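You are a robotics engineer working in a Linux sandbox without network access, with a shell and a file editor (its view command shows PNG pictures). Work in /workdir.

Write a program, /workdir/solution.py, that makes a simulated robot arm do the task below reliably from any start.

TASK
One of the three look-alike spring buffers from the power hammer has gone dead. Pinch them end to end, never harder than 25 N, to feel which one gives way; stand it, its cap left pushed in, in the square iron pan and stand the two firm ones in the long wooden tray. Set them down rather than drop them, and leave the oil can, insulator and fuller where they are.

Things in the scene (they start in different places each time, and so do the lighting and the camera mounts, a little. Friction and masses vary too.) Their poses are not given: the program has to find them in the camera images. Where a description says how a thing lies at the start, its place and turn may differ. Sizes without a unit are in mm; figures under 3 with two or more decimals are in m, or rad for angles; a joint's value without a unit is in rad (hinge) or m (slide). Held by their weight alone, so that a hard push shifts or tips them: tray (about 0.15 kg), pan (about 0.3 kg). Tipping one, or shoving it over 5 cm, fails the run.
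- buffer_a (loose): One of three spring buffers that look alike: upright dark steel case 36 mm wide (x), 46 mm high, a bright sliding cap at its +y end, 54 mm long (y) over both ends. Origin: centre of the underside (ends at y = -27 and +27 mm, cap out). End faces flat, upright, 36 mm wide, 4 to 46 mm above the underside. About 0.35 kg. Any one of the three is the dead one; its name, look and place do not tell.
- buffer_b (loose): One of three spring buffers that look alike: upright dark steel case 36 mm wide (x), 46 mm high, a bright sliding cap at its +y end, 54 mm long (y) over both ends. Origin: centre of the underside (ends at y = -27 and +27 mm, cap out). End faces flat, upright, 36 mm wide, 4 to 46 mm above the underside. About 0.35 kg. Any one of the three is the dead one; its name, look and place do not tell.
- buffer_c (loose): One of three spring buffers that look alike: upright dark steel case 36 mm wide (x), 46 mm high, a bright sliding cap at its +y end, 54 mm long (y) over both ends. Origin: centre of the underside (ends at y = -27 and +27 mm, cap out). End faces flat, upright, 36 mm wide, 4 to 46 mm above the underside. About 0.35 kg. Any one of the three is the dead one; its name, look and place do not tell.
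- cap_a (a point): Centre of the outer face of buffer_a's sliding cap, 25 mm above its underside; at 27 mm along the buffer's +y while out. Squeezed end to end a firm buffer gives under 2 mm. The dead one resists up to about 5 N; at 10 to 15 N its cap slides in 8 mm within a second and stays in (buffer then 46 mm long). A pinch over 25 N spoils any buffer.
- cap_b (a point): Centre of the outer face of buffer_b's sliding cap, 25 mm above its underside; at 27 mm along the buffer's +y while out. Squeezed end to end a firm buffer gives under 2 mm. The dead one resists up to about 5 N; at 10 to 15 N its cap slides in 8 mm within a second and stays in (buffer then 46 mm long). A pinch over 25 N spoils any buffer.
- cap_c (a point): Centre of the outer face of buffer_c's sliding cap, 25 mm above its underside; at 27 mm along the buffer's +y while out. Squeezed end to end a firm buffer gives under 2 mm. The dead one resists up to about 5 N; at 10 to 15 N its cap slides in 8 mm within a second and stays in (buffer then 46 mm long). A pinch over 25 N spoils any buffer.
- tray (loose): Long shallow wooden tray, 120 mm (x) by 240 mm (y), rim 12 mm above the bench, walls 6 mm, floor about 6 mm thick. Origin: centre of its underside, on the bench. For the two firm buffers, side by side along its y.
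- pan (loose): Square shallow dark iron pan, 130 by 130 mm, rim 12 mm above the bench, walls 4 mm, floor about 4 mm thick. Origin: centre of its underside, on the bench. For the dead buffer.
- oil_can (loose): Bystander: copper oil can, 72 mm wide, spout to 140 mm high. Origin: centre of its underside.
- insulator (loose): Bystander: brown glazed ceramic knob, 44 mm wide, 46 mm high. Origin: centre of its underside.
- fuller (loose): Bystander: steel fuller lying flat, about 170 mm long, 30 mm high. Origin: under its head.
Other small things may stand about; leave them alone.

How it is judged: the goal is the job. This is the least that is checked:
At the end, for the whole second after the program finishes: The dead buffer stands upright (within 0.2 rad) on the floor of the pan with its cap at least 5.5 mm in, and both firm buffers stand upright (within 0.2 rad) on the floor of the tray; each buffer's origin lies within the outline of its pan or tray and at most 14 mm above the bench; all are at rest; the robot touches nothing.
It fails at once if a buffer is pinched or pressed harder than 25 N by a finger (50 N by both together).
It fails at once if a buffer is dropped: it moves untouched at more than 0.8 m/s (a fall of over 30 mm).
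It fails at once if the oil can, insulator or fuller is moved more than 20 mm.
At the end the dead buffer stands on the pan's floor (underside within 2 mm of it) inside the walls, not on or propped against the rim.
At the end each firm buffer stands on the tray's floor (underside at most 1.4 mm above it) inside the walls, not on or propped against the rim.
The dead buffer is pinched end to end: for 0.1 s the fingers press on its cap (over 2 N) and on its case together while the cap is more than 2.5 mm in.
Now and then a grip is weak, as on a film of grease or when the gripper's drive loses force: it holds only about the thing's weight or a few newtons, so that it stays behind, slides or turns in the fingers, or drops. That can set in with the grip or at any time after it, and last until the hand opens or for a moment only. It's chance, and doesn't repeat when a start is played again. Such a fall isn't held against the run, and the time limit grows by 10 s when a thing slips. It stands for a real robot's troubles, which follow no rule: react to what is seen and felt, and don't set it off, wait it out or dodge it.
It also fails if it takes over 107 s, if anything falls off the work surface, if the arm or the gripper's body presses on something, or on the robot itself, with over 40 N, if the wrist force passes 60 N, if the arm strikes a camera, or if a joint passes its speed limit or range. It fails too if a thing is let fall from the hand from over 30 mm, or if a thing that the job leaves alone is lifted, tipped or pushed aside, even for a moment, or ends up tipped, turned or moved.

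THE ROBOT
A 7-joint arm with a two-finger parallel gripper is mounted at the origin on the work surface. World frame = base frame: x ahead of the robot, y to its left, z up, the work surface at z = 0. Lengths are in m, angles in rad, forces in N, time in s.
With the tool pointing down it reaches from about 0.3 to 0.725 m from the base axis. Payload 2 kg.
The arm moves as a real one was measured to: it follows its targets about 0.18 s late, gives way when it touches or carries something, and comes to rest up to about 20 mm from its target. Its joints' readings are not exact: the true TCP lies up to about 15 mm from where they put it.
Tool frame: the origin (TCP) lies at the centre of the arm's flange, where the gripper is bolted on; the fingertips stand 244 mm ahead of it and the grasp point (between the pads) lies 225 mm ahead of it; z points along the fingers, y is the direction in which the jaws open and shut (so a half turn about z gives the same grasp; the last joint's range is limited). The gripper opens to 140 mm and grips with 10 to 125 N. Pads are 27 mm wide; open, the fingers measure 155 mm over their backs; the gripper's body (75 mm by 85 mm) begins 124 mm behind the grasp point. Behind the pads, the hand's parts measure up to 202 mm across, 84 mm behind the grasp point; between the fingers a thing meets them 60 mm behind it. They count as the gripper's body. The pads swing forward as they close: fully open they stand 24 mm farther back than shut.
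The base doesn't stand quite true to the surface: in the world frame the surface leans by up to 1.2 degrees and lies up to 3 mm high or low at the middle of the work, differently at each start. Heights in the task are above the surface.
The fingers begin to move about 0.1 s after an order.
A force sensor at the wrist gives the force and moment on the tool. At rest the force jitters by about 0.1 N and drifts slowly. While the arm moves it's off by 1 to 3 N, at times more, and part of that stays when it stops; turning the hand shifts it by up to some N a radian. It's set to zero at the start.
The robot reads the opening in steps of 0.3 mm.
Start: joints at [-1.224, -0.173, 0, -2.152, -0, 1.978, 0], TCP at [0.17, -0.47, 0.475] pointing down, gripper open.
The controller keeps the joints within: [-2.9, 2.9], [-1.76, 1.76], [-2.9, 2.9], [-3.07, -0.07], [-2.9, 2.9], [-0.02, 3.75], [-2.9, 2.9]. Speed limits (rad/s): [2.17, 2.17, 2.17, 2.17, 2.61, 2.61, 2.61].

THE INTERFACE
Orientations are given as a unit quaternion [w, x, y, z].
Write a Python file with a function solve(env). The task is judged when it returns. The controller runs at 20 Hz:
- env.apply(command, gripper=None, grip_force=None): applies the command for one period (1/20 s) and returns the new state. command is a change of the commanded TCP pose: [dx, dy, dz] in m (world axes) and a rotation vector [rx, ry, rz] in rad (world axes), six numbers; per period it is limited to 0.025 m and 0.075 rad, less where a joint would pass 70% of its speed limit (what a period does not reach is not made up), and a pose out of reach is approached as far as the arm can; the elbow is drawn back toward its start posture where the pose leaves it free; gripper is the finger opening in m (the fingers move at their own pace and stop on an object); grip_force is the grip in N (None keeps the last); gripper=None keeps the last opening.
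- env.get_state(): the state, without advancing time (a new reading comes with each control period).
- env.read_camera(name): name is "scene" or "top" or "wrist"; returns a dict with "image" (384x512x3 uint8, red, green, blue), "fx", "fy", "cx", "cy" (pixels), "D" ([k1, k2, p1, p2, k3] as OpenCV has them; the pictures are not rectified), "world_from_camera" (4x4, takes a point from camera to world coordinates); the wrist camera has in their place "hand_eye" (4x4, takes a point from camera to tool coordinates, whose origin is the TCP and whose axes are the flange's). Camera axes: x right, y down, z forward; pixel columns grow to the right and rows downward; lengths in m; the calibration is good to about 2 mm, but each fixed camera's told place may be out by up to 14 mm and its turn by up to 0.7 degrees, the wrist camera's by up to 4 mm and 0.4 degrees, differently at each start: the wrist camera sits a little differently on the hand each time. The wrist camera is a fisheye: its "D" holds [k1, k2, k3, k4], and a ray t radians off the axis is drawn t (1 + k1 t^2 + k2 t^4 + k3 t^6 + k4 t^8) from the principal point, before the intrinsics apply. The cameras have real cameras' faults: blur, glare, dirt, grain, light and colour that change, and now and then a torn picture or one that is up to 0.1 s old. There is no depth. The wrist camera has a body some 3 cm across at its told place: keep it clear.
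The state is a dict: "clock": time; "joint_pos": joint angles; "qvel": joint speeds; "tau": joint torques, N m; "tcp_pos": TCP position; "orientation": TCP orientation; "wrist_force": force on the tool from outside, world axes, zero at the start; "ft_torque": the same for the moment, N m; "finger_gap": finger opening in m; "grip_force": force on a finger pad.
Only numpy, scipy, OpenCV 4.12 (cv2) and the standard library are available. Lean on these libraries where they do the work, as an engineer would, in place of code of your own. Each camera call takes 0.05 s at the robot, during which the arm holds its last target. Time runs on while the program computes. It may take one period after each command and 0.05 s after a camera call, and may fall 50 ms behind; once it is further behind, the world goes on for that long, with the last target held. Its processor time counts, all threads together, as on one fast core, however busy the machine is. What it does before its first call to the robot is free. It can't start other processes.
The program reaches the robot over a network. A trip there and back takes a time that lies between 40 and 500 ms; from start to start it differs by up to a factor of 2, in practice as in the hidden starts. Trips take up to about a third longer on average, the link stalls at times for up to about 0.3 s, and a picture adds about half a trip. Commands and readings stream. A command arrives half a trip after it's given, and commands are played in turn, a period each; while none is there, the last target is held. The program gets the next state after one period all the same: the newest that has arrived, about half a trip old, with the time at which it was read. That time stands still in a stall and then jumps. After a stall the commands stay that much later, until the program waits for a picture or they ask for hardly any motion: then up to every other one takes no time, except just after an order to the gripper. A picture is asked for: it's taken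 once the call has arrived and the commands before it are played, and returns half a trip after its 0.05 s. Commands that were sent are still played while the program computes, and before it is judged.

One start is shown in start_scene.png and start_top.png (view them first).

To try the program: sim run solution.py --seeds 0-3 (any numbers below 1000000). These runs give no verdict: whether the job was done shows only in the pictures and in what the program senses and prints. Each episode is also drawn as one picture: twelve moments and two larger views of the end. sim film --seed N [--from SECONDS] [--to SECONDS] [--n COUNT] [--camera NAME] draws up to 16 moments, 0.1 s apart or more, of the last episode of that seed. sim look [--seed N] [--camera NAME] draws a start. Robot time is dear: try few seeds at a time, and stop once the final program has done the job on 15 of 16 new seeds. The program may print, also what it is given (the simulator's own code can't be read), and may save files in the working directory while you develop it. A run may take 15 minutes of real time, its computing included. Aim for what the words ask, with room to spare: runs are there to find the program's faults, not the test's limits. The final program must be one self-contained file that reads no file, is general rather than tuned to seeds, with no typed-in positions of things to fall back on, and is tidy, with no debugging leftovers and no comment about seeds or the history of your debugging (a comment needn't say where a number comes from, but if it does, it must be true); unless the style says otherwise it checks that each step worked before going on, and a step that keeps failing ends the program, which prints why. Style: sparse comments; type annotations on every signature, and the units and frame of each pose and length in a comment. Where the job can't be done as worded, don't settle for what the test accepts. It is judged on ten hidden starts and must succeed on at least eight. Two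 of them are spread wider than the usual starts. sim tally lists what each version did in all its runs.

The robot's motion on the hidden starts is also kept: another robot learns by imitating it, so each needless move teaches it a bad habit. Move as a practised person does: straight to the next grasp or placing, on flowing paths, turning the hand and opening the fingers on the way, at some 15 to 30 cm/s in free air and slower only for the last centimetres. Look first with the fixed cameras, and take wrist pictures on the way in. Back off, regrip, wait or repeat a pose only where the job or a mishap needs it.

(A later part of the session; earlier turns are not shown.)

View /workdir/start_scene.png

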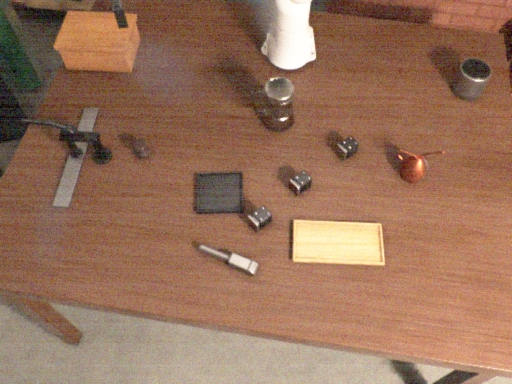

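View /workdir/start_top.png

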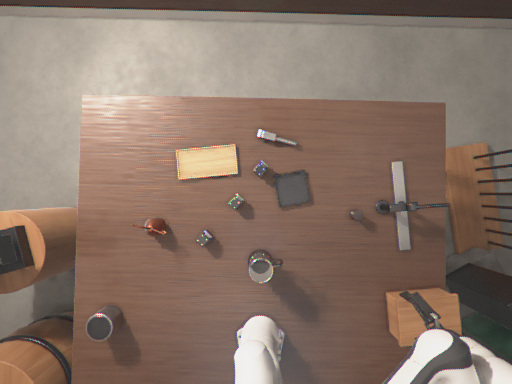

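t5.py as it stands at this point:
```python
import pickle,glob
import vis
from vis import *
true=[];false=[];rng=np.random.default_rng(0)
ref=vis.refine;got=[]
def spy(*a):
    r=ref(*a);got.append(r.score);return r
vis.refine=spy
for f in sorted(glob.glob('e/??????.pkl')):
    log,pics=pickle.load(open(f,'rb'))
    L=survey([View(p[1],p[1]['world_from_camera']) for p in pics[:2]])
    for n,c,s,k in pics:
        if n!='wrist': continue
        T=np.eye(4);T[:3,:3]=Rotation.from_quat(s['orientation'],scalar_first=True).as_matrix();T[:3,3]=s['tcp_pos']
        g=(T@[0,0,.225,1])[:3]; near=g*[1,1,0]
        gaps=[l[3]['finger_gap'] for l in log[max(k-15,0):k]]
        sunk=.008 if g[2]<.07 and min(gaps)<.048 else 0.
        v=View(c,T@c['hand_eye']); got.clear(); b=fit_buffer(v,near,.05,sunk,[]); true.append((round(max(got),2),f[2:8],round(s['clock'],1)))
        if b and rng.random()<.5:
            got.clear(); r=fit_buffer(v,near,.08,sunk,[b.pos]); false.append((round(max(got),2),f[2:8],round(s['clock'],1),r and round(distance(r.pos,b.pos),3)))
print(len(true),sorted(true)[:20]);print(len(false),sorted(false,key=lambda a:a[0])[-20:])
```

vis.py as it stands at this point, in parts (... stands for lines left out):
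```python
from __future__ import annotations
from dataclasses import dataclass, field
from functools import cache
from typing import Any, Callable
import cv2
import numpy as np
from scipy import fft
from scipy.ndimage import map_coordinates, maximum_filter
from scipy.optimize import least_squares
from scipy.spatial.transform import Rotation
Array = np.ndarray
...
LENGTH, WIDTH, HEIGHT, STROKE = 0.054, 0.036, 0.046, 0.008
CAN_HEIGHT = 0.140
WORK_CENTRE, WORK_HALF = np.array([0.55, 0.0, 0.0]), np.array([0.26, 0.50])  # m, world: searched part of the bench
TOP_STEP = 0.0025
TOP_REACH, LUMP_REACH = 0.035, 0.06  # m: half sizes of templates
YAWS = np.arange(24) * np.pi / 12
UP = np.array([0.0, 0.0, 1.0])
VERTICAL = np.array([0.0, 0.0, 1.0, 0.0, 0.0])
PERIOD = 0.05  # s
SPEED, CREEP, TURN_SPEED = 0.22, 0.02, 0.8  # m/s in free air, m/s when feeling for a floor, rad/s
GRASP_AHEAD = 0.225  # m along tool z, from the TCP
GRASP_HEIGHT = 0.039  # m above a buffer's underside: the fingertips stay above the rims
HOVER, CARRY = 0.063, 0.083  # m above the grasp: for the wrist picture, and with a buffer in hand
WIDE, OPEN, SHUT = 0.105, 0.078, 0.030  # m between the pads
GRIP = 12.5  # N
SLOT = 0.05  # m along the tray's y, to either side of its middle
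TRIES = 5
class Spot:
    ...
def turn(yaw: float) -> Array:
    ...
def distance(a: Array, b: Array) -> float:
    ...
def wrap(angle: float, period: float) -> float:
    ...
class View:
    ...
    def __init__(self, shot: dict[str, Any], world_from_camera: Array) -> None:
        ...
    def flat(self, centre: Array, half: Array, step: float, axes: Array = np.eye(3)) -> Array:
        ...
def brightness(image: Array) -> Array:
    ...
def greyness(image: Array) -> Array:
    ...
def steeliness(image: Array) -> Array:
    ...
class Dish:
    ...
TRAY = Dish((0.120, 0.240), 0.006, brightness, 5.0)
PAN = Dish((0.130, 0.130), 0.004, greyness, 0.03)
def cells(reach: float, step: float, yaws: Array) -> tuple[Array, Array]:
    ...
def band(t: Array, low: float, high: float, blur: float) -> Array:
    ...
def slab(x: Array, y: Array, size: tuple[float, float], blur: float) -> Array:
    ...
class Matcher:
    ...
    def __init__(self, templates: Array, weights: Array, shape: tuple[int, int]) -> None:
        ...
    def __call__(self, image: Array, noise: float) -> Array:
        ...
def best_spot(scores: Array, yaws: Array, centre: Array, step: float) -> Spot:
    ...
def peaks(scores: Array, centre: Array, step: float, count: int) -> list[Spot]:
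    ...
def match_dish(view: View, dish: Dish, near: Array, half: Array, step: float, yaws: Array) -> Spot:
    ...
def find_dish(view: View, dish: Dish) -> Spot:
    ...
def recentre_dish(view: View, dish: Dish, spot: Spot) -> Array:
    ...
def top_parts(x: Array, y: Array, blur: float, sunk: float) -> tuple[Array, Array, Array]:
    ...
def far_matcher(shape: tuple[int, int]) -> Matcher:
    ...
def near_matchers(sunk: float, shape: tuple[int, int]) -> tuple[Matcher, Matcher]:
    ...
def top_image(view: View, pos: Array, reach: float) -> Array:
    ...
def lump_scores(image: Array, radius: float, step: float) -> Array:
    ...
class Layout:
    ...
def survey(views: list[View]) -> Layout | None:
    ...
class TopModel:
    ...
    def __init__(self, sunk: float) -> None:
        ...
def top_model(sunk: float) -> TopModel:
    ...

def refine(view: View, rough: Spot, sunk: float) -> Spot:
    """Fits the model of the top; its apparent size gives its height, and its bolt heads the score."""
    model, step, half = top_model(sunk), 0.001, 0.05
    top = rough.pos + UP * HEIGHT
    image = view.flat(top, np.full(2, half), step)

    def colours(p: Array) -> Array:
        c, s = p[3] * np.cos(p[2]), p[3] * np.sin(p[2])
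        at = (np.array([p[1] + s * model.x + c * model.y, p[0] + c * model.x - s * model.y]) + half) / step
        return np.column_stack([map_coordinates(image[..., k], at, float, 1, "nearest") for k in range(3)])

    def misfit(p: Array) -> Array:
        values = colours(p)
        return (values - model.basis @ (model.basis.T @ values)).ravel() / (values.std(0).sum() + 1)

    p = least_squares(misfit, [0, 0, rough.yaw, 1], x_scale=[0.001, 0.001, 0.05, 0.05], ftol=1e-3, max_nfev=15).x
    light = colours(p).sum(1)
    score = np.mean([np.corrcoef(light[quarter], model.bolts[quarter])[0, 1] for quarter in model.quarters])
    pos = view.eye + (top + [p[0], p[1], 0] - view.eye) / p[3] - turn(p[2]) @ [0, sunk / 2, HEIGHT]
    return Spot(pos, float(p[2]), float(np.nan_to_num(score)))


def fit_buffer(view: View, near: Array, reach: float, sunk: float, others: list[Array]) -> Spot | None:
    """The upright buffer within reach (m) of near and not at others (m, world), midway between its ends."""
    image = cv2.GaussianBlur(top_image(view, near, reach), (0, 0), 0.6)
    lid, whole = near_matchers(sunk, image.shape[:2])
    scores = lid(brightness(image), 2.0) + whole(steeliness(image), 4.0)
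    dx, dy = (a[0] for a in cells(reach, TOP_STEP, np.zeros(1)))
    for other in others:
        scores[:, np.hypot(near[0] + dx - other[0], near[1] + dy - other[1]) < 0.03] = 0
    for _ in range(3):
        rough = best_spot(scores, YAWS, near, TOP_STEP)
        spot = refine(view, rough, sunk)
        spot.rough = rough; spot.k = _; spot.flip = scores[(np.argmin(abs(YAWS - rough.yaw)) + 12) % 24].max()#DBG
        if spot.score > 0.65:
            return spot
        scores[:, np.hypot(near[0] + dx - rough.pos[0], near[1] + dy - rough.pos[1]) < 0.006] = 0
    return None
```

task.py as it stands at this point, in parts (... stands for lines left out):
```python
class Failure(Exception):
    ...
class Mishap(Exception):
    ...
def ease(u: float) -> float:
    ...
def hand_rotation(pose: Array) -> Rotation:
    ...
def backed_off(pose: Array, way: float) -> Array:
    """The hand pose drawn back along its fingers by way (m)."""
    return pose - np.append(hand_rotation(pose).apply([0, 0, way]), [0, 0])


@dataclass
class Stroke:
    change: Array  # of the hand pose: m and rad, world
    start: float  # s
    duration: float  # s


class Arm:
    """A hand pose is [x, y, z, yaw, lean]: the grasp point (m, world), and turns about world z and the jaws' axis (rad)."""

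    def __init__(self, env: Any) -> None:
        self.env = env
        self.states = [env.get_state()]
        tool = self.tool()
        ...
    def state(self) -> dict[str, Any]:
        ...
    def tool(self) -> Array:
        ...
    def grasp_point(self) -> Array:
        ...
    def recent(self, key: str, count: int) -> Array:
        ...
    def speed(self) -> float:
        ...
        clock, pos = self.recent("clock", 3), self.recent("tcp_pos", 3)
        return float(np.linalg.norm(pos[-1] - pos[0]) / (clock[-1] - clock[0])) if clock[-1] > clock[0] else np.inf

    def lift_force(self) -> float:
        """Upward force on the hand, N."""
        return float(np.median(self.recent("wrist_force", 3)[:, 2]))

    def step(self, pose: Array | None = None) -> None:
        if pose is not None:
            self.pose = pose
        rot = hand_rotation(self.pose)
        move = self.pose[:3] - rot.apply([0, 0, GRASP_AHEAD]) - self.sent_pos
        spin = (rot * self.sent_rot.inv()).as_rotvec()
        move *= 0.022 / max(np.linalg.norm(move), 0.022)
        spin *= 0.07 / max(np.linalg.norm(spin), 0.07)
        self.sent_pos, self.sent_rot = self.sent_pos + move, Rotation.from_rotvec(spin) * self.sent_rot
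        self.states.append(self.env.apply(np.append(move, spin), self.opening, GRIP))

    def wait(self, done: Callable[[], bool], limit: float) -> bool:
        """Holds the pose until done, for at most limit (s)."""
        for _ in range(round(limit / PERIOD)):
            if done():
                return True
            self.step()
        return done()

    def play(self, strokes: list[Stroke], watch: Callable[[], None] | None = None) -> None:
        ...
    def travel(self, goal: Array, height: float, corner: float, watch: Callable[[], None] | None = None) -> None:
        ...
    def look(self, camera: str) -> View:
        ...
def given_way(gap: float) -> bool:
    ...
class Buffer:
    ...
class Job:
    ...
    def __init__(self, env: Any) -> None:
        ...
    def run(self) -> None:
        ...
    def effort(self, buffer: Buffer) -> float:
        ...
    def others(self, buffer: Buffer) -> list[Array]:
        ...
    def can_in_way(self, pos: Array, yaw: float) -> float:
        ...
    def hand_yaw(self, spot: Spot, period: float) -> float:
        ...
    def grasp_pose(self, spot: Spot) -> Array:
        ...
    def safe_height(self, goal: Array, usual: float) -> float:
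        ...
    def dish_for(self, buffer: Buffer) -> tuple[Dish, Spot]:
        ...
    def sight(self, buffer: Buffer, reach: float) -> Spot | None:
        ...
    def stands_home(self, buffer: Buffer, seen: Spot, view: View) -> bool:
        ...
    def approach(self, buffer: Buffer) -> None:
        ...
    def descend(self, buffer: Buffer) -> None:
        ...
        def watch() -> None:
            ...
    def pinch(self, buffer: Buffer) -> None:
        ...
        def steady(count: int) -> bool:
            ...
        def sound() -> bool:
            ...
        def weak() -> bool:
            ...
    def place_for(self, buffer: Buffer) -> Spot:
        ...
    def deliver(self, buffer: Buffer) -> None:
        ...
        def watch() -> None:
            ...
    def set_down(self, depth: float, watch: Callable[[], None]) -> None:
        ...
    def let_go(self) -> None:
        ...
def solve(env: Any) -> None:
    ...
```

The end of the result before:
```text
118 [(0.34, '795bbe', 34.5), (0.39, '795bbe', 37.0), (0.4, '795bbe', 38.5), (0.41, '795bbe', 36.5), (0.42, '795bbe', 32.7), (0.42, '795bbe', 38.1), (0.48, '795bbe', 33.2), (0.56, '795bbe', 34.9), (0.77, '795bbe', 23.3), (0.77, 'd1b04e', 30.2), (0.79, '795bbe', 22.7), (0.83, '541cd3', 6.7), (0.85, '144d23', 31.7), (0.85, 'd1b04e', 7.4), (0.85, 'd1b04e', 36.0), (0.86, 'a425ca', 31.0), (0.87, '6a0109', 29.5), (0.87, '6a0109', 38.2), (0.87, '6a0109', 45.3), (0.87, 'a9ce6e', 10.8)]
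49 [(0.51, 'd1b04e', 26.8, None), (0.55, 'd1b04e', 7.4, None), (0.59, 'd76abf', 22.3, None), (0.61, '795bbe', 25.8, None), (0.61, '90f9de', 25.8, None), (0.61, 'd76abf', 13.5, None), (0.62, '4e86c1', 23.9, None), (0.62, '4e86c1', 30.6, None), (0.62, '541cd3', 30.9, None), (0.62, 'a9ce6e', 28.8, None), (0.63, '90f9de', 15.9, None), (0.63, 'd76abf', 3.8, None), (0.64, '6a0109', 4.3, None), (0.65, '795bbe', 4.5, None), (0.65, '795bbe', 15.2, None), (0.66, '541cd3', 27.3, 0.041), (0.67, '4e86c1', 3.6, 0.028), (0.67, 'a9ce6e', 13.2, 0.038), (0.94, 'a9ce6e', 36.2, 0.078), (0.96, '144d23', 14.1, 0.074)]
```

```bash
cd /workdir; python3 - <<'E'
s=open('vis.py').read()
s=s.replace("score = np.mean([np.corrcoef(light[quarter], model.bolts[quarter])[0, 1] for quarter in model.quarters])","score = sorted(np.corrcoef(light[quarter], model.bolts[quarter])[0, 1] for quarter in model.quarters)[1]")
s=s.replace("and its bolt heads the score","and the third clearest bolt head the score")
open('vis.py','w').write(s)
E
python3 t5.py
```

```text
118 [(0.29, '795bbe', 34.5), (0.35, '795bbe', 38.1), (0.36, '795bbe', 32.7), (0.36, '795bbe', 37.0), (0.37, '795bbe', 36.5), (0.39, '795bbe', 38.5), (0.46, '795bbe', 33.2), (0.51, '795bbe', 34.9), (0.76, '144d23', 31.7), (0.79, '6a0109', 45.3), (0.8, 'd1b04e', 30.2), (0.81, 'a425ca', 31.0), (0.82, 'd1b04e', 7.4), (0.83, '6a0109', 38.2), (0.83, 'd1b04e', 36.0), (0.85, '795bbe', 23.3), (0.85, 'd1b04e', 13.3), (0.86, '40df46', 10.8), (0.86, '4e86c1', 20.4), (0.86, '6a0109', 15.0)]
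49 [(0.46, 'a425ca', 21.8, None), (0.47, '541cd3', 12.9, None), (0.48, '6a0109', 45.7, None), (0.49, '144d23', 11.6, None), (0.49, '6a0109', 43.6, None), (0.5, 'd76abf', 13.5, None), (0.51, '2a4190', 21.1, None), (0.51, '6a0109', 36.8, None), (0.51, '6a0109', 44.0, None), (0.53, '4e86c1', 10.9, None), (0.53, '6a0109', 51.5, None), (0.54, '4e86c1', 23.9, None), (0.55, 'd76abf', 22.3, None), (0.58, '6a0109', 36.4, None), (0.59, '144d23', 21.8, None), (0.6, 'a9ce6e', 13.2, None), (0.62, '4e86c1', 30.6, None), (0.63, '541cd3', 27.3, None), (0.94, 'a9ce6e', 36.2, 0.078), (0.95, '144d23', 14.1, 0.074)]
```

```bash
cd /workdir; sed -i 's/if spot.score > 0.65:/if spot.score > 0.68:/' vis.py; cat vis.py task.py | grep -v '#DBG' > solution.py; cat -n solution.py
```

```text
     1	from __future__ import annotations
     2	
     3	from dataclasses import dataclass, field
     4	from functools import cache
     5	from typing import Any, Callable
     6	
     7	import cv2
     8	import numpy as np
     9	from scipy import fft
    10	from scipy.ndimage import map_coordinates, maximum_filter
    11	from scipy.optimize import least_squares
    12	from scipy.spatial.transform import Rotation
    13	
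    14	Array = np.ndarray
    15	cv2.setNumThreads(1)
    16	
    17	# Sizes of things, m.
    18	LENGTH, WIDTH, HEIGHT, STROKE = 0.054, 0.036, 0.046, 0.008
    19	CAN_HEIGHT = 0.140
    20	WORK_CENTRE, WORK_HALF = np.array([0.55, 0.0, 0.0]), np.array([0.26, 0.50])  # m, world: searched part of the bench
    21	TOP_STEP = 0.0025
    22	TOP_REACH, LUMP_REACH = 0.035, 0.06  # m: half sizes of templates
    23	YAWS = np.arange(24) * np.pi / 12
    24	UP = np.array([0.0, 0.0, 1.0])
    25	VERTICAL = np.array([0.0, 0.0, 1.0, 0.0, 0.0])
    26	
    27	PERIOD = 0.05  # s
    28	SPEED, CREEP, TURN_SPEED = 0.22, 0.02, 0.8  # m/s in free air, m/s when feeling for a floor, rad/s
    29	GRASP_AHEAD = 0.225  # m along tool z, from the TCP
    30	GRASP_HEIGHT = 0.039  # m above a buffer's underside: the fingertips stay above the rims
    31	HOVER, CARRY = 0.063, 0.083  # m above the grasp: for the wrist picture, and with a buffer in hand
    32	WIDE, OPEN, SHUT = 0.105, 0.078, 0.030  # m between the pads
    33	GRIP = 12.5  # N
    34	SLOT = 0.05  # m along the tray's y, to either side of its middle
    35	TRIES = 5
    36	
    37	
    38	@dataclass
    39	class Spot:
    40	    pos: Array  # m, world: centre of the thing's underside
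    41	    yaw: float  # rad, world: direction of the thing's x axis
    42	    score: float = 0.0
    43	
    44	
    45	def turn(yaw: float) -> Array:
    46	    return Rotation.from_euler("z", yaw).as_matrix()
    47	
    48	
    49	def distance(a: Array, b: Array) -> float:
    50	    """Along the bench, m."""
    51	    return float(np.hypot(*(a - b)[:2]))
    52	
    53	
    54	def wrap(angle: float, period: float) -> float:
    55	    return (angle + period / 2) % period - period / 2
    56	
    57	
    58	class View:
    59	    """A picture with the place of its camera."""
    60	
    61	    def __init__(self, shot: dict[str, Any], world_from_camera: Array) -> None:
    62	        self.image = shot["image"].astype(np.float32)
    63	        self.matrix = np.array([[shot["fx"], 0, shot["cx"]], [0, shot["fy"], shot["cy"]], [0, 0, 1]])
    64	        self.distortion = np.asarray(shot["D"], float)
    65	        self.rot, self.eye = world_from_camera[:3, :3], world_from_camera[:3, 3]  # eye: m, world
    66	
    67	    def flat(self, centre: Array, half: Array, step: float, axes: Array = np.eye(3)) -> Array:
    68	        """The plane through centre (m, world) resampled at step (m); columns run along axes' x, rows along its y."""
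    69	        nx, ny = (round(h / step) for h in half)
    70	        ex, ey = axes[:, 0] * step, axes[:, 1] * step
    71	        ray_from_cell = self.rot.T @ np.column_stack([ex, ey, centre - nx * ex - ny * ey - self.eye])
    72	        lens = cv2.fisheye if len(self.distortion) == 4 else cv2
    73	        u, v = lens.initUndistortRectifyMap(self.matrix, self.distortion, np.linalg.inv(ray_from_cell), np.eye(3),
    74	                                            (2 * nx + 1, 2 * ny + 1), cv2.CV_32FC1)
    75	        return cv2.remap(self.image, u, v, cv2.INTER_CUBIC, borderMode=cv2.BORDER_REPLICATE)
    76	
    77	
    78	def brightness(image: Array) -> Array:
    79	    return cv2.cvtColor(image, cv2.COLOR_RGB2GRAY)
    80	
    81	
    82	def greyness(image: Array) -> Array:
    83	    """High on steel and iron, low on wood, whether lit or in shadow."""
    84	    soft = cv2.GaussianBlur(image, (0, 0), 1.0).clip(0) + 10
    85	    return (soft[..., 1] + soft[..., 2]) / (2 * soft[..., 0])
    86	
    87	
    88	def steeliness(image: Array) -> Array:
    89	    """High on bright steel, low on dark steel and on wood, however pale."""
    90	    return image[..., 2] - (cv2.GaussianBlur(image[..., 0] - image[..., 2], (0, 0), 0.7)).clip(0)
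    91	
    92	
    93	@dataclass(frozen=True)
    94	class Dish:
    95	    size: tuple[float, float]  # m, outside, along its x and y
    96	    wall: float  # m, also the thickness of its floor
    97	    feature: Callable[[Array], Array]
    98	    noise: float
    99	
   100	
   101	TRAY = Dish((0.120, 0.240), 0.006, brightness, 5.0)
   102	PAN = Dish((0.130, 0.130), 0.004, greyness, 0.03)
   103	
   104	
   105	def cells(reach: float, step: float, yaws: Array) -> tuple[Array, Array]:
   106	    """x and y (m) of a square template's cells in the frame of a thing turned by each of yaws (rad)."""
   107	    n = round(reach / step)
   108	    v, u = np.float32(np.mgrid[-n:n + 1, -n:n + 1] * step)
   109	    c, s = np.float32([np.cos(yaws), np.sin(yaws)])[..., None, None]
   110	    return c * u + s * v, c * v - s * u
   111	
   112	
   113	def band(t: Array, low: float, high: float, blur: float) -> Array:
   114	    return np.round((np.tanh((t - low) / blur) - np.tanh((t - high) / blur)) / 2, 4)
   115	
   116	
   117	def slab(x: Array, y: Array, size: tuple[float, float], blur: float) -> Array:
   118	    return band(x, -size[0] / 2, size[0] / 2, blur) * band(y, -size[1] / 2, size[1] / 2, blur)
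   119	
   120	
   121	class Matcher:
   122	    """Weighted normalised correlation with a stack of square templates, for pictures of one shape."""
   123	
   124	    def __init__(self, templates: Array, weights: Array, shape: tuple[int, int]) -> None:
   125	        weights = weights / weights.sum((1, 2), keepdims=True)
   126	        templates = templates - (weights * templates).sum((1, 2), keepdims=True)
   127	        kernels = weights * templates / np.sqrt((weights * templates ** 2).sum((1, 2), keepdims=True))
   128	        self.size = [fft.next_fast_len(n, True) for n in shape]
   129	        self.rows, self.columns = (n - templates.shape[1] + 1 for n in shape)
   130	        self.kernels, self.weights = (fft.rfft2(a.astype(np.float32), self.size).conj() for a in (kernels, weights))
   131	
   132	    def __call__(self, image: Array, noise: float) -> Array:
   133	        """Scores by template, row and column; patches flatter than noise score low."""
   134	        image = image - image.mean()
   135	        plain, squared = fft.rfft2([image, image * image], self.size)
   136	        match, mean, power = (fft.irfft2(product, self.size)[:, :self.rows, :self.columns]
   137	                              for product in (plain * self.kernels, plain * self.weights, squared * self.weights))
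   138	        return match / np.sqrt((power - mean ** 2).clip(0) + noise ** 2)
   139	
   140	
   141	def best_spot(scores: Array, yaws: Array, centre: Array, step: float) -> Spot:
   142	    """The peak of scores[yaw, row, column] on a grid of step (m) about centre (m, world)."""
   143	    k, row, col = np.unravel_index(scores.argmax(), scores.shape)
   144	    pos = centre + step * np.array([col - scores.shape[2] // 2, row - scores.shape[1] // 2, 0])
   145	    return Spot(pos, float(yaws[k]), float(scores[k, row, col]))
   146	
   147	
   148	def peaks(scores: Array, centre: Array, step: float, count: int) -> list[Spot]:
   149	    """The best separate peaks of a map of step (m) about centre (m, world)."""
   150	    found, scores = [], scores.copy()
   151	    for _ in range(count):
   152	        found.append(best_spot(scores[None], np.zeros(1), centre, step))
   153	        cv2.circle(scores, cv2.minMaxLoc(scores)[3], round(0.04 / step), -1.0, -1)
   154	    return found
   155	
   156	
   157	def match_dish(view: View, dish: Dish, near: Array, half: Array, step: float, yaws: Array) -> Spot:
   158	    """The best fit of the dish's outline within half (m, world x and y) of near (m, world), on a grid of step (m)."""
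   159	    reach = np.hypot(*dish.size) / 2 + 0.012
   160	    image = dish.feature(view.flat(near + UP * 0.009, half + reach, step))
   161	    x, y = cells(reach, step, yaws)
   162	    weight = slab(x, y, (dish.size[0] + 0.04, dish.size[1] + 0.04), step)
   163	    return best_spot(Matcher(slab(x, y, dish.size, step), weight, image.shape)(image, dish.noise), yaws, near, step)
   164	
   165	
   166	def find_dish(view: View, dish: Dish) -> Spot:
   167	    rough = match_dish(view, dish, WORK_CENTRE, WORK_HALF, 0.012, YAWS[:12])
   168	    return match_dish(view, dish, rough.pos, np.full(2, 0.016), 0.004, rough.yaw + np.radians(np.arange(-9, 10, 3)))
   169	
   170	
   171	def recentre_dish(view: View, dish: Dish, spot: Spot) -> Array:
   172	    """The dish's place (m, world) by those of its edges that the hand leaves in view."""
   173	    step, slack, axes = 0.003, 10, turn(spot.yaw)
   174	    half = np.array(dish.size) / 2 + slack * step
   175	    image = dish.feature(view.flat(spot.pos + UP * 0.011, half, step, axes))
   176	    shift = np.zeros(3)
   177	    for axis, across in enumerate((image, image.T)):
   178	        slope = np.gradient(across, axis=1)[slack:-slack] / (3 * dish.noise)
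   179	        edges = slope[:, :2 * slack + 1].clip(0, 1).mean(0) + (-slope[:, -2 * slack - 1:]).clip(0, 1).mean(0)
   180	        shift[axis] = (np.convolve(edges, [1, 2, 1], "same").argmax() - slack) * step
   181	    return spot.pos + axes @ shift
   182	
   183	
   184	def top_parts(x: Array, y: Array, blur: float, sunk: float) -> tuple[Array, Array, Array]:
   185	    """Bolt heads, cap and case of a buffer's top at x, y (m, buffer frame), its cap sunk in by sunk (m)."""
   186	    bolts = band(np.hypot(np.abs(x) - 0.0113, np.abs(y + 0.0075) - 0.0127), -0.003, 0.003, blur)
   187	    across = band(x, -WIDTH / 2, WIDTH / 2, blur)
   188	    return bolts, across * band(y + sunk, 0.021, 0.027, blur), across * band(y, -0.027, 0.012, blur)
   189	
   190	
   191	@cache
   192	def far_matcher(shape: tuple[int, int]) -> Matcher:
   193	    x, y = cells(TOP_REACH, TOP_STEP, YAWS)
   194	    bolts, cap, _ = top_parts(x, y, 0.003, 0.0)
   195	    weight = band(x, -0.017, 0.017, 0.001) * band(y, -0.026, 0.030, 0.001)
   196	    return Matcher(bolts + 0.8 * cap, weight * (1 - 0.7 * band(y, 0.012, 0.020, 0.001)), shape)
   197	
   198	
   199	@cache
   200	def near_matchers(sunk: float, shape: tuple[int, int]) -> tuple[Matcher, Matcher]:
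   201	    """One for the bolt heads on the lid, one for the whole top against its surroundings."""
   202	    x, y = cells(TOP_REACH, TOP_STEP, YAWS)
   203	    bolts, cap, case = top_parts(x, y, 0.0025, sunk)
   204	    lid = band(x, -0.0155, 0.0155, 0.0007) * band(y, -0.0245, 0.0095, 0.0007)
   205	    whole = band(x, -0.020, 0.020, 0.001) * band(y, -0.032, 0.032 - sunk, 0.001)
   206	    return Matcher(bolts, lid, shape), Matcher(0.7 * bolts + cap + 0.3 * case, whole, shape)
   207	
   208	
   209	def top_image(view: View, pos: Array, reach: float) -> Array:
   210	    """The plane of the top of any buffer standing within reach (m) of pos (m, world)."""
   211	    return view.flat(pos + UP * HEIGHT, np.full(2, reach + TOP_REACH), TOP_STEP)
   212	
   213	
   214	def lump_scores(image: Array, radius: float, step: float) -> Array:
   215	    """Likeness to a round patch of this radius (m) that stands out of its surroundings."""
   216	    out = np.hypot(*cells(LUMP_REACH, step, np.zeros(1)))
   217	    return Matcher(band(out, -1, radius, step), band(out, -1, radius + 0.022, step), image.shape)(image, 0.02)[0]
   218	
   219	
   220	@dataclass
   221	class Layout:
   222	    tray: Spot
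   223	    pan: Spot
   224	    buffers: list[Spot]
   225	    oil_can: Spot
   226	
   227	
   228	def survey(views: list[View]) -> Layout | None:
   229	    """Where things stand by the fixed cameras, which are matched to each other on the tray and the pan."""
   230	    trays = [find_dish(v, TRAY) for v in views]
   231	    pans = [find_dish(v, PAN) for v in views]
   232	    if any(distance(a.pos, b.pos) > 0.06 or min(a.score, b.score) < 0.5 for a, b in (trays, pans)):
   233	        return None
   234	    middles = np.array([(t.pos + p.pos) / 2 for t, p in zip(trays, pans)])
   235	    shifts = middles - middles.mean(0)
   236	    step = 0.005
   237	    grey = [greyness(v.flat(WORK_CENTRE + s + UP * 0.035, WORK_HALF + LUMP_REACH, step)) for v, s in zip(views, shifts)]
   238	    oil_can = peaks(np.mean([lump_scores(-g, 0.036, step) for g in grey], 0), WORK_CENTRE, step, 1)[0]
   239	    lumps = peaks(np.mean([lump_scores(g, 0.025, step) for g in grey], 0), WORK_CENTRE, step, 12)
   240	    found = []
   241	    for lump in lumps:
   242	        images = [brightness(top_image(v, lump.pos + s, 0.02)) for v, s in zip(views, shifts)]
   243	        maps = [far_matcher(image.shape)(image, 4.0) for image in images]
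   244	        loose = np.mean([m + maximum_filter(m, (1, 5, 5)) * 3 for m in maps], 0) / 4
   245	        spot = best_spot(loose, YAWS, lump.pos, TOP_STEP)
   246	        spot.score += 0.4 * lump.score
   247	        found.append(spot)
   248	    found.sort(key=lambda s: -s.score)
   249	    if found[2].score < 0.85:
   250	        return None
   251	    tray, pan = (Spot((a.pos + b.pos) / 2, b.yaw) for a, b in (trays, pans))
   252	    return Layout(tray, pan, found[:3], oil_can)
   253	
   254	
   255	class TopModel:
   256	    """A buffer's top and the strips around it as patches, each of one unknown colour."""
   257	
   258	    def __init__(self, sunk: float) -> None:
   259	        x, y = (a.ravel() for a in cells(0.034, 0.0012, np.zeros(1)))
   260	        keep = (np.abs(x) < WIDTH / 2 + 0.004) & (y > -0.031) & (y < 0.031 - sunk)
   261	        x, y, blur = x[keep].astype(float), y[keep].astype(float), 0.0012
   262	        bolts, cap, case = top_parts(x, y, blur, sunk)
   263	        neck, across = band(y, 0.012, 0.021 - sunk, blur), band(x, -WIDTH / 2, WIDTH / 2, blur)
   264	        patches = [bolts, cap, case, case * x, case * y, neck * band(x, -0.012, 0.012, blur)]
   265	        patches += [across * band(y, 0.027 - sunk, 1, blur), across * band(y, -1, -0.027, blur)]
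   266	        for side in (x, -x):
   267	            patches += [neck * band(side, 0.012, WIDTH / 2, blur), band(side, WIDTH / 2, 1, blur)]
   268	        self.x, self.y = x, y  # m, buffer frame
   269	        self.basis = np.linalg.qr(np.column_stack(patches))[0]
   270	        self.bolts = bolts
   271	        lid = top_parts(x, y, 0.002, sunk)[2] > 0.9
   272	        self.quarters = [lid & (i * x > 0) & (j * (y + 0.0075) > 0) for i in (-1, 1) for j in (-1, 1)]
   273	
   274	
   275	@cache
   276	def top_model(sunk: float) -> TopModel:
   277	    return TopModel(sunk)
   278	
   279	
   280	def refine(view: View, rough: Spot, sunk: float) -> Spot:
   281	    """Fits the model of the top; its apparent size gives its height, and the third clearest bolt head the score."""
   282	    model, step, half = top_model(sunk), 0.001, 0.05
< truncated lines 283-416 >
...ght - goal[2], (goal - self.pose) * (1 - VERTICAL)
   417	        way = max(float(np.hypot(*across[:2])), 1e-3)
   418	        rise_time, fall_time = 0.4 + rise / 0.25, 0.5 + fall / 0.25
   419	        across_time = max(0.25 + way / SPEED, np.abs(across[3:]).max() / TURN_SPEED + 0.25)
   420	        across_start = rise_time * 0.6 * min(rise / 0.02, 1.0)
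   421	        fall_start = across_start + across_time * (1 - min(np.sqrt(corner / way / 2.5), 0.5))
   422	        strokes = [Stroke(VERTICAL * rise, 0.0, rise_time), Stroke(across, across_start, across_time)]
   423	        if fall > 0.001:
   424	            strokes.append(Stroke(-VERTICAL * fall, fall_start, fall_time))
   425	        self.play(strokes, watch)
   426	
   427	    def look(self, camera: str) -> View:
   428	        shot = self.env.read_camera(camera)
   429	        self.states.append(self.env.get_state())
   430	        return View(shot, self.tool() @ shot["hand_eye"] if camera == "wrist" else shot["world_from_camera"])
   431	
   432	
   433	def given_way(gap: float) -> bool:
   434	    """Whether a buffer pinched to gap (m) has its cap pushed in."""
   435	    return bool(gap < LENGTH - STROKE + 0.002)
   436	
   437	
   438	@dataclass(eq=False)
   439	class Buffer:
   440	    spot: Spot
   441	    dead: bool | None = None
   442	    sighted: bool = False
   443	    astray: bool = False
   444	    placed: bool = False
   445	    tries: int = 0
   446	    trail: list[Array] = field(default_factory=list)  # m, world: where to look for it if it was lost on the way
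   447	
   448	
   449	class Job:
   450	    """Positions are in the world frame as the arm's readings give it, once the wrist camera has seen a buffer."""
   451	
   452	    def __init__(self, env: Any) -> None:
   453	        self.arm = Arm(env)
   454	        for _ in range(TRIES):
   455	            if layout := survey([self.arm.look("top"), self.arm.look("scene")]):
   456	                break
   457	        else:
   458	            raise Failure("the fixed cameras do not show the tray, the pan and three buffers")
   459	        self.tray, self.pan, self.oil_can = layout.tray, layout.pan, layout.oil_can
   460	        self.buffers = [Buffer(spot) for spot in layout.buffers]
   461	        self.felt: set[Dish] = set()
   462	
   463	    def run(self) -> None:
   464	        while waiting := [b for b in self.buffers if not b.placed]:
   465	            buffer = min(waiting, key=self.effort)
   466	            try:
   467	                self.approach(buffer)
   468	                if not buffer.placed:
   469	                    self.descend(buffer)
   470	                    self.pinch(buffer)
   471	                    self.deliver(buffer)
   472	            except Mishap as mishap:
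   473	                print(f"{self.arm.state['clock']:.1f} s: {mishap}")
   474	                buffer.astray, buffer.tries = True, buffer.tries + 1
   475	                if buffer.tries == TRIES:
   476	                    raise Failure(f"{TRIES} tries at one buffer failed; the last: {mishap}") from mishap
   477	                self.let_go()
   478	        self.arm.play([Stroke(VERTICAL * HOVER, 0.0, 0.6)])
   479	
   480	    def effort(self, buffer: Buffer) -> float:
   481	        """The way to a buffer (m), with a penalty if a neighbour stands where a finger has to go."""
   482	        offsets = [turn(buffer.spot.yaw).T @ (pos - buffer.spot.pos) for pos in self.others(buffer)]
   483	        crowded = any(abs(x) < 0.05 and abs(y) < 0.095 for x, y, _ in offsets)
   484	        return distance(buffer.spot.pos, self.arm.pose[:3]) + 0.3 * crowded
   485	
   486	    def others(self, buffer: Buffer) -> list[Array]:
   487	        """Where the other buffers stand: m, world."""
   488	        return [b.spot.pos for b in self.buffers if b is not buffer]
   489	
   490	    def can_in_way(self, pos: Array, yaw: float) -> float:
   491	        """For a hand at pos (m, world) and yaw (rad): the lean (rad) that takes its knuckles away from the oil can."""
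   492	        x, y, _ = turn(yaw).T @ (self.oil_can.pos - pos)
   493	        return float(-np.sign(x) * min(0.3, 8 * (0.08 - abs(x)))) if abs(x) < 0.08 and abs(y) < 0.13 else 0.0
   494	
   495	    def hand_yaw(self, spot: Spot, period: float) -> float:
   496	        """Of the yaws (rad, world) period apart that suit spot, the nearest that the last joint can take."""
   497	        now, bearing = self.arm.pose[3], np.arctan2(spot.pos[1], spot.pos[0])
   498	        options = now + wrap(spot.yaw - now, period) + period * np.arange(-3, 4)
   499	        options = options[np.abs(options - bearing) < 2.2]
   500	        return float(min(options, key=lambda yaw: abs(yaw - now) + 6 * abs(self.can_in_way(spot.pos, yaw))))
   501	
   502	    def grasp_pose(self, spot: Spot) -> Array:
   503	        yaw = self.hand_yaw(spot, np.pi)
   504	        return np.array([*spot.pos + UP * GRASP_HEIGHT, yaw, self.can_in_way(spot.pos, yaw)])
   505	
   506	    def safe_height(self, goal: Array, usual: float) -> float:
   507	        """The usual height (m, world) for the way to goal (hand pose), or one that clears the oil can."""
   508	        way = np.linspace(self.arm.pose[:2], goal[:2], 40)
   509	        gaps = np.linalg.norm(way - self.oil_can.pos[:2], axis=1)
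   510	        passes_can = gaps.min() < min(0.11, gaps[0] - 0.005, gaps[-1] - 0.005)
   511	        return max(usual, self.oil_can.pos[2] + CAN_HEIGHT + GRASP_HEIGHT + 0.025) if passes_can else usual
   512	
   513	    def dish_for(self, buffer: Buffer) -> tuple[Dish, Spot]:
   514	        return (PAN, self.pan) if buffer.dead else (TRAY, self.tray)
   515	
   516	    def sight(self, buffer: Buffer, reach: float) -> Spot | None:
   517	        """Finds the buffer within reach (m) of where it should be, and notes whether it stands in its dish."""
   518	        for _ in range(2):
   519	            view = self.arm.look("wrist")
   520	            seen = fit_buffer(view, buffer.spot.pos, reach, STROKE if buffer.dead else 0.0, self.others(buffer))
   521	            if seen and abs(seen.pos[2] - buffer.spot.pos[2]) < 0.035:
   522	                buffer.placed = buffer.dead is not None and self.stands_home(buffer, seen, view)
   523	                return seen
   524	        return None
   525	
   526	    def stands_home(self, buffer: Buffer, seen: Spot, view: View) -> bool:
   527	        """Whether it stands well clear of its dish's walls, and in the tray also within one half."""
   528	        dish, spot = self.dish_for(buffer)
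   529	        if distance(seen.pos, spot.pos) > max(dish.size) / 2:
   530	            return False
   531	        spot.pos = recentre_dish(view, dish, spot)
   532	        offset = np.abs(turn(spot.yaw).T @ (seen.pos - spot.pos))[:2]
   533	        extent = np.abs(turn(seen.yaw - spot.yaw)[:2, :2]) @ [WIDTH / 2, LENGTH / 2]
   534	        room = np.array(dish.size) / 2 - dish.wall - offset - extent
   535	        return bool(room.min() > 0.008 and (buffer.dead or offset[1] > SLOT - 0.02))
   536	
   537	    def approach(self, buffer: Buffer) -> None:
   538	        """Goes above the buffer and measures it; a first sighting also corrects what the fixed cameras told."""
   539	        arm, sightings = self.arm, sum(b.sighted for b in self.buffers)
   540	        hover = backed_off(self.grasp_pose(buffer.spot), HOVER)
   541	        if buffer.astray:
   542	            # Each new try looks from elsewhere, as a glint or a finger may hide the bolt heads.
   543	            hover[:3] += turn(hover[3]) @ [0.03 if buffer.tries % 2 else -0.02, 0, 0.01]
   544	        if buffer.astray or not sightings:
   545	            arm.opening = WIDE
   546	        arm.travel(hover, self.safe_height(hover, hover[2]), 0.02 if sightings else 0.10)
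   547	        arm.wait(lambda: False, 0.15)
   548	        seen = self.sight(buffer, 0.08 if buffer.astray else 0.035)
   549	        if seen is None:
   550	            if buffer.trail:
   551	                buffer.spot.pos = buffer.trail.pop()
   552	            raise Mishap("no upright buffer where one should stand")
   553	        if not buffer.sighted:
   554	            shift = (seen.pos - buffer.spot.pos) / (sightings + 1)
   555	            unseen = [b.spot for b in self.buffers if not b.sighted]
   556	            unused = [spot for dish, spot in ((TRAY, self.tray), (PAN, self.pan)) if dish not in self.felt]
   557	            for spot in [self.oil_can, *unseen, *unused]:
   558	                spot.pos = spot.pos + shift
   559	        buffer.spot, buffer.sighted, buffer.astray, buffer.trail = seen, True, False, []
   560	
   561	    def descend(self, buffer: Buffer) -> None:
   562	        arm, goal = self.arm, self.grasp_pose(buffer.spot)
   563	        hover, free = backed_off(goal, HOVER), arm.lift_force()
   564	        aim = hover - arm.pose
   565	        aim_time = 0.3 + max(np.linalg.norm(aim[:3]) / 0.12, np.abs(aim[3:]).max() / TURN_SPEED)
   566	
   567	        def watch() -> None:
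   568	            if arm.lift_force() > free + 8:
   569	                raise Mishap("a finger met something on the way down")
   570	
   571	        arm.opening = OPEN
   572	        arm.play([Stroke(aim, 0.0, aim_time), Stroke(goal - hover, max(aim_time - 0.4, 0.0), 0.9)], watch)
   573	        for _ in range(TRIES):
   574	            arm.wait(lambda: arm.speed() < 0.025, 1.0)
   575	            watch()
   576	            error = goal[:3] - arm.grasp_point()
   577	            if np.all(np.abs(turn(goal[3]).T @ error) < [0.007, 0.009, 0.007]):
   578	                return
   579	            arm.play([Stroke(np.append(0.7 * error, [0, 0]), 0.0, 0.3)], watch)
   580	            arm.wait(lambda: False, 0.4)
   581	        raise Mishap("the hand does not come to the grasp")
   582	
   583	    def pinch(self, buffer: Buffer) -> None:
   584	        """Squeezes the buffer end to end until it gives way or has held out; a weak grip is taken afresh."""
   585	        arm = self.arm
   586	        known = buffer.dead is not None or any(b.dead for b in self.buffers)
   587	
   588	        def steady(count: int) -> bool:
   589	            gaps = arm.recent("finger_gap", count)
   590	            return bool(np.ptp(gaps) < 0.001 and gaps.max() < OPEN - 0.01 and np.ptp(arm.recent("clock", count)) > 0)
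   591	
   592	        def sound() -> bool:
   593	            count = 3 if known or given_way(arm.state["finger_gap"]) else 22
   594	            return steady(count) and bool(arm.recent("grip_force", count).min() > 10)
   595	
   596	        def weak() -> bool:
   597	            return steady(8) and bool(arm.recent("grip_force", 8).max() <= 10)
   598	
   599	        for _ in range(3):
   600	            arm.opening = SHUT
   601	            arm.wait(lambda: sound() or weak(), 3.0)
   602	            gap = arm.state["finger_gap"]
   603	            if not LENGTH - STROKE - 0.003 < gap < LENGTH + 0.002:
   604	                raise Mishap(f"the buffer is not held end to end: the fingers are {gap * 1000:.0f} mm apart")
   605	            if sound():
   606	                break
   607	            print(f"{arm.state['clock']:.1f} s: the grip is weak")
   608	            self.let_go()
   609	        else:
   610	            raise Mishap("the grip stays weak")
   611	        buffer.dead = given_way(gap)
   612	        if sum(b.dead is True for b in self.buffers) > 1 or all(b.dead is False for b in self.buffers):
   613	            raise Failure("not exactly one of the three buffers gives way")
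   614	
   615	    def place_for(self, buffer: Buffer) -> Spot:
   616	        """The middle of the pan, or of the tray's half that is farther from the other buffers."""
   617	        dish, spot = self.dish_for(buffer)
   618	        slots = [spot.pos + turn(spot.yaw) @ [0, y, dish.wall] for y in ([0.0] if buffer.dead else [-SLOT, SLOT])]
   619	        others = [b.spot.pos for b in self.buffers if b is not buffer and not b.dead]
   620	        return Spot(max(slots, key=lambda slot: min(distance(slot, other) for other in others)), spot.yaw)
   621	
   622	    def deliver(self, buffer: Buffer) -> None:
   623	        arm, place, (dish, dish_spot) = self.arm, self.place_for(buffer), self.dish_for(buffer)
   624	        origin = buffer.spot.pos
   625	        above = arm.grasp_point()[2] - origin[2]
   626	        margin = 0.016 if dish in self.felt else 0.018 + 0.012 * distance(place.pos, origin)
   627	        goal = np.array([*place.pos + UP * (above + margin), self.hand_yaw(place, np.pi / 2), arm.pose[4]])
   628	        buffer.trail = [origin]
   629	
   630	        def watch() -> None:
   631	            below = np.append(arm.grasp_point()[:2], origin[2])
   632	            if distance(below, buffer.trail[-1]) > 0.13:
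   633	                buffer.trail.append(below)
   634	            if arm.state["finger_gap"] < SHUT + 0.01:
   635	                buffer.spot = Spot(below, arm.pose[3])
   636	                raise Mishap("the buffer slipped from the fingers")
   637	
   638	        arm.travel(goal, self.safe_height(goal, max(origin[2], dish_spot.pos[2]) + above + CARRY), 0.015, watch)
   639	        buffer.spot = Spot(place.pos, goal[3])
   640	        self.set_down(margin + 0.025, watch)
   641	        buffer.dead = given_way(arm.state["finger_gap"])
   642	        floor_error = arm.grasp_point()[2] - above - place.pos[2]
   643	        arm.opening = OPEN
   644	        arm.play([Stroke(VERTICAL * 0.006, 0.0, 0.3)])
   645	        buffer.spot = self.sight(buffer, 0.035) or buffer.spot
   646	        self.let_go()
   647	        if not buffer.placed:
   648	            raise Mishap("the buffer does not stand where it should")
   649	        if abs(floor_error) < 0.012:
   650	            dish_spot.pos[2] += floor_error
   651	            self.felt.add(dish)
   652	
   653	    def set_down(self, depth: float, watch: Callable[[], None]) -> None:
   654	        """Creeps down, at most by depth (m), until the floor bears the buffer."""
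   655	        arm, lowest = self.arm, self.arm.pose[2] - depth
   656	        carrying = np.median(arm.recent("wrist_force", 25)[:, 2])
   657	        while arm.pose[2] > lowest:
   658	            arm.step(arm.pose - VERTICAL * CREEP * PERIOD)
   659	            watch()
   660	            if arm.lift_force() > carrying + 2.5 and arm.speed() < 0.012:
   661	                if arm.wait(lambda: arm.lift_force() > carrying + 4.0, 0.3):
   662	                    return
   663	        raise Mishap("no floor felt under the buffer")
   664	
   665	    def let_go(self) -> None:
   666	        self.arm.opening = OPEN
   667	        if not self.arm.wait(lambda: self.arm.state["finger_gap"] > OPEN - 0.008, 3.0):
   668	            raise Failure("the fingers do not open")
   669	
   670	
   671	def solve(env: Any) -> None:
   672	    try:
   673	        Job(env).run()
   674	    except Failure as failure:
   675	        print(f"Stopped: {failure}")
```

```bash
cd /workdir; python3 - <<'E'
s=open('solution.py').read()
def rep(a,b):
    global s
    assert a in s,a
    s=s.replace(a,b)
s='"""Pinches three spring buffers end to end; stands the dead one in the pan and the firm ones in the tray."""\n'+s
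rep("# Sizes of things, m.\nLENGTH, WIDTH, HEIGHT, STROKE = 0.054, 0.036, 0.046, 0.008\nCAN_HEIGHT = 0.140","LENGTH, WIDTH, HEIGHT, STROKE = 0.054, 0.036, 0.046, 0.008  # m: a buffer along its y, x and z, and its cap's travel\nCAN_HEIGHT = 0.140  # m above the bench")
rep("TOP_STEP = 0.0025\n","TOP_STEP = 0.0025  # m: cell size when searching for a buffer's top\n")
rep("YAWS = np.arange(24) * np.pi / 12\n","YAWS = np.arange(24) * np.pi / 12  # rad, world\n")
rep("VERTICAL = np.array([0.0, 0.0, 1.0, 0.0, 0.0])","VERTICAL = np.array([0.0, 0.0, 1.0, 0.0, 0.0])  # world z in a hand pose")
rep('"""Along the bench, m."""','"""Along the bench (m) between two points (m, world)."""')
rep('"""A picture with the place of its camera."""','"""A picture with the pose of its camera (m, world)."""')
rep("def band(t: Array, low: float, high: float, blur: float) -> Array:\n",'def band(t: Array, low: float, high: float, blur: float) -> Array:\n    """1 where t lies between low and high, with edges softened by blur (all m)."""\n')
rep("def slab(x: Array, y: Array, size: tuple[float, float], blur: float) -> Array:\n",'def slab(x: Array, y: Array, size: tuple[float, float], blur: float) -> Array:\n    """1 inside a rectangle of this size about the origin of x and y (all m)."""\n')
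rep("def far_matcher(shape: tuple[int, int]) -> Matcher:\n",'def far_matcher(shape: tuple[int, int]) -> Matcher:\n    """For a buffer\'s top as the fixed cameras show it."""\n')
rep('"""One for the bolt heads on the lid, one for the whole top against its surroundings."""','"""For the wrist camera: the bolt heads on the lid, and the whole top with its cap sunk in by sunk (m)."""')
rep('"""A buffer\'s top and the strips around it as patches, each of one unknown colour."""','"""A buffer\'s top, its cap sunk in by sunk (m), and the strips around it as patches of unknown colours."""')
rep("    def colours(p: Array) -> Array:\n",'    def colours(p: Array) -> Array:\n        """p: shift in x and y (m, world), yaw (rad, world) and scale."""\n')
rep("    def grasp_pose(self, spot: Spot) -> Array:\n",'    def grasp_pose(self, spot: Spot) -> Array:\n        """The hand pose (m and rad, world) that pinches the buffer at spot end to end."""\n')
rep("def can_in_way(","def lean_from_can(");s=s.replace("can_in_way","lean_from_can")
rep("    def wait(self, done",'''    def hold(self, duration: float) -> None:
        """Keeps the pose for duration (s)."""
        for _ in range(round(duration / PERIOD)):
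            self.step()

    def wait(self, done''')
s=s.replace("arm.wait(lambda: False, ","arm.hold(")
rep("    def step(self, pose: Array | None = None) -> None:\n",'    def step(self, pose: Array | None = None) -> None:\n        """One period toward pose (hand pose), or toward the last one."""\n')
rep('"""A hand pose is [x, y, z, yaw, lean]: the grasp point (m, world), and turns about world z and the jaws\' axis (rad)."""','"""A hand pose is [x, y, z, yaw, lean]: the grasp point (m, world), turns about z and the jaws\' axis (rad)."""')
rep("        buffer.dead = given_way(arm.state[\"finger_gap\"])\n","        gap = arm.state[\"finger_gap\"]\n        buffer.dead = buffer.dead or given_way(gap)\n")
rep('''            self.felt.add(dish)
''','''            self.felt.add(dish)
        print(f"{arm.state['clock']:.1f} s: a buffer pinched to {gap * 1000:.1f} mm stands in the "
              f"{'pan' if buffer.dead else 'tray'}")
''')
rep("self.felt: set[Dish] = set()","self.felt: set[Dish] = set()  # dishes whose floor height is known by touch")
rep('''        self.arm.play([Stroke(VERTICAL * HOVER, 0.0, 0.6)])
''','''        self.arm.play([Stroke(VERTICAL * HOVER, 0.0, 0.6)])
        print(f"Done; highest pad force read: {max(s['grip_force'] for s in self.arm.states):.1f} N")
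''')
rep("        origin = buffer.spot.pos\n        above = arm.grasp_point()[2] - origin[2]\n","        origin = buffer.spot.pos  # m, world\n        above = arm.grasp_point()[2] - origin[2]  # m, grasp point over the buffer's underside\n")
open('solution.py','w').write(s)
E
awk 'length>120' solution.py; sed -n 290,345p solution.py; sim run solution.py --seeds 100-107
```

```text
        """p: shift in x and y (m, world), yaw (rad, world) and scale."""
        c, s = p[3] * np.cos(p[2]), p[3] * np.sin(p[2])
        at = (np.array([p[1] + s * model.x + c * model.y, p[0] + c * model.x - s * model.y]) + half) / step
        return np.column_stack([map_coordinates(image[..., k], at, float, 1, "nearest") for k in range(3)])

    def misfit(p: Array) -> Array:
        values = colours(p)
        return (values - model.basis @ (model.basis.T @ values)).ravel() / (values.std(0).sum() + 1)

    p = least_squares(misfit, [0, 0, rough.yaw, 1], x_scale=[0.001, 0.001, 0.05, 0.05], ftol=1e-3, max_nfev=15).x
    light = colours(p).sum(1)
    score = sorted(np.corrcoef(light[quarter], model.bolts[quarter])[0, 1] for quarter in model.quarters)[1]
    pos = view.eye + (top + [p[0], p[1], 0] - view.eye) / p[3] - turn(p[2]) @ [0, sunk / 2, HEIGHT]
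    return Spot(pos, float(p[2]), float(np.nan_to_num(score)))


def fit_buffer(view: View, near: Array, reach: float, sunk: float, others: list[Array]) -> Spot | None:
    """The upright buffer within reach (m) of near and not at others (m, world), midway between its ends."""
    image = cv2.GaussianBlur(top_image(view, near, reach), (0, 0), 0.6)
    lid, whole = near_matchers(sunk, image.shape[:2])
    scores = lid(brightness(image), 2.0) + whole(steeliness(image), 4.0)
    dx, dy = (a[0] for a in cells(reach, TOP_STEP, np.zeros(1)))
    for other in others:
        scores[:, np.hypot(near[0] + dx - other[0], near[1] + dy - other[1]) < 0.03] = 0
    for _ in range(3):
        rough = best_spot(scores, YAWS, near, TOP_STEP)
        spot = refine(view, rough, sunk)
        if spot.score > 0.68:
            return spot
        scores[:, np.hypot(near[0] + dx - rough.pos[0], near[1] + dy - rough.pos[1]) < 0.006] = 0
    return None


class Failure(Exception):
    """The job cannot go on."""


class Mishap(Exception):
    """A step went wrong and may be tried again."""


def ease(u: float) -> float:
    u = min(max(u, 0.0), 1.0)
    return u * u * (3 - 2 * u)


def hand_rotation(pose: Array) -> Rotation:
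    return Rotation.from_euler("ZYX", [pose[3], pose[4], np.pi])


def backed_off(pose: Array, way: float) -> Array:
    """The hand pose drawn back along its fingers by way (m)."""
    return pose - np.append(hand_rotation(pose).apply([0, 0, way]), [0, 0])


@dataclass
seed 100: ran (34.33 s, 0.23 s of it while the program computed)
  peaks (forces smoothed over 0.04 s; joint_speed as a share of its limit): {'wrist_N': 6.68, 'joint_speed': 0.51}
  printed:
    12.0 s: a buffer pinched to 53.0 mm stands in the tray
    22.1 s: a buffer pinched to 45.5 mm stands in the pan
    32.1 s: a buffer pinched to 52.5 mm stands in the tray
    Done; highest pad force read: 14.3 N
seed 101: ran (31.24 s, 0.12 s of it while the program computed)
  peaks (forces smoothed over 0.04 s; joint_speed as a share of its limit): {'wrist_N': 6.71, 'joint_speed': 0.46}
  printed:
    11.8 s: a buffer pinched to 52.7 mm stands in the tray
    20.5 s: a buffer pinched to 46.0 mm stands in the pan
    29.2 s: a buffer pinched to 52.5 mm stands in the tray
    Done; highest pad force read: 13.5 N
seed 102: ran (32.93 s, 0.21 s of it while the program computed)
  peaks (forces smoothed over 0.04 s; joint_speed as a share of its limit): {'wrist_N': 6.39, 'joint_speed': 0.46}
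  printed:
    12.1 s: a buffer pinched to 45.5 mm stands in the pan
    22.1 s: a buffer pinched to 52.5 mm stands in the tray
    30.7 s: a buffer pinched to 53.0 mm stands in the tray
    Done; highest pad force read: 13.8 N
seed 103: ran (33.32 s, 0.06 s of it while the program computed)
  peaks (forces smoothed over 0.04 s; joint_speed as a share of its limit): {'wrist_N': 6.3, 'joint_speed': 0.56}
  printed:
    12.2 s: a buffer pinched to 52.5 mm stands in the tray
    21.6 s: a buffer pinched to 52.5 mm stands in the tray
    31.1 s: a buffer pinched to 45.5 mm stands in the pan
    Done; highest pad force read: 14.4 N
seed 104: ran (31.52 s, 0.19 s of it while the program computed)
  peaks (forces smoothed over 0.04 s; joint_speed as a share of its limit): {'wrist_N': 5.45, 'joint_speed': 0.47}
  printed:
    11.1 s: a buffer pinched to 52.7 mm stands in the tray
    20.3 s: a buffer pinched to 45.5 mm stands in the pan
    29.4 s: a buffer pinched to 52.5 mm stands in the tray
    Done; highest pad force read: 14.5 N
seed 105: ran (31.35 s, 0.19 s of it while the program computed)
  peaks (forces smoothed over 0.04 s; joint_speed as a share of its limit): {'wrist_N': 6.08, 'joint_speed': 0.44}
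  printed:
    11.9 s: a buffer pinched to 52.7 mm stands in the tray
    21.1 s: a buffer pinched to 45.2 mm stands in the pan
    29.2 s: a buffer pinched to 53.0 mm stands in the tray
    Done; highest pad force read: 15.0 N
seed 106: ran (31.52 s, 0.25 s of it while the program computed)
  peaks (forces smoothed over 0.04 s; joint_speed as a share of its limit): {'wrist_N': 5.35, 'joint_speed': 0.4}
  printed:
    11.4 s: a buffer pinched to 52.5 mm stands in the tray
    20.8 s: a buffer pinched to 45.5 mm stands in the pan
    29.3 s: a buffer pinched to 52.5 mm stands in the tray
    Done; highest pad force read: 15.2 N
seed 107: ran (33.93 s)
  peaks (forces smoothed over 0.04 s; joint_speed as a share of its limit): {'wrist_N': 5.98, 'joint_speed': 0.46}
  printed:
    11.0 s: a buffer pinched to 52.7 mm stands in the tray
    20.6 s: a buffer pinched to 52.7 mm stands in the tray
    31.6 s: a buffer pinched to 45.5 mm stands in the pan
    Done; highest pad force read: 14.1 N
seed 100 drawn, picture: /workdir/pics/film_44_100.png
seed 101 drawn, picture: /workdir/pics/film_44_101.png
seed 102 drawn, picture: /workdir/pics/film_44_102.png
seed 103 drawn, picture: /workdir/pics/film_44_103.png
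seed 104 drawn, picture: /workdir/pics/film_44_104.png
seed 105 drawn, picture: /workdir/pics/film_44_105.png
seed 106 drawn, picture: /workdir/pics/film_44_106.png
seed 107 drawn, picture: /workdir/pics/film_44_107.png
8 run
```

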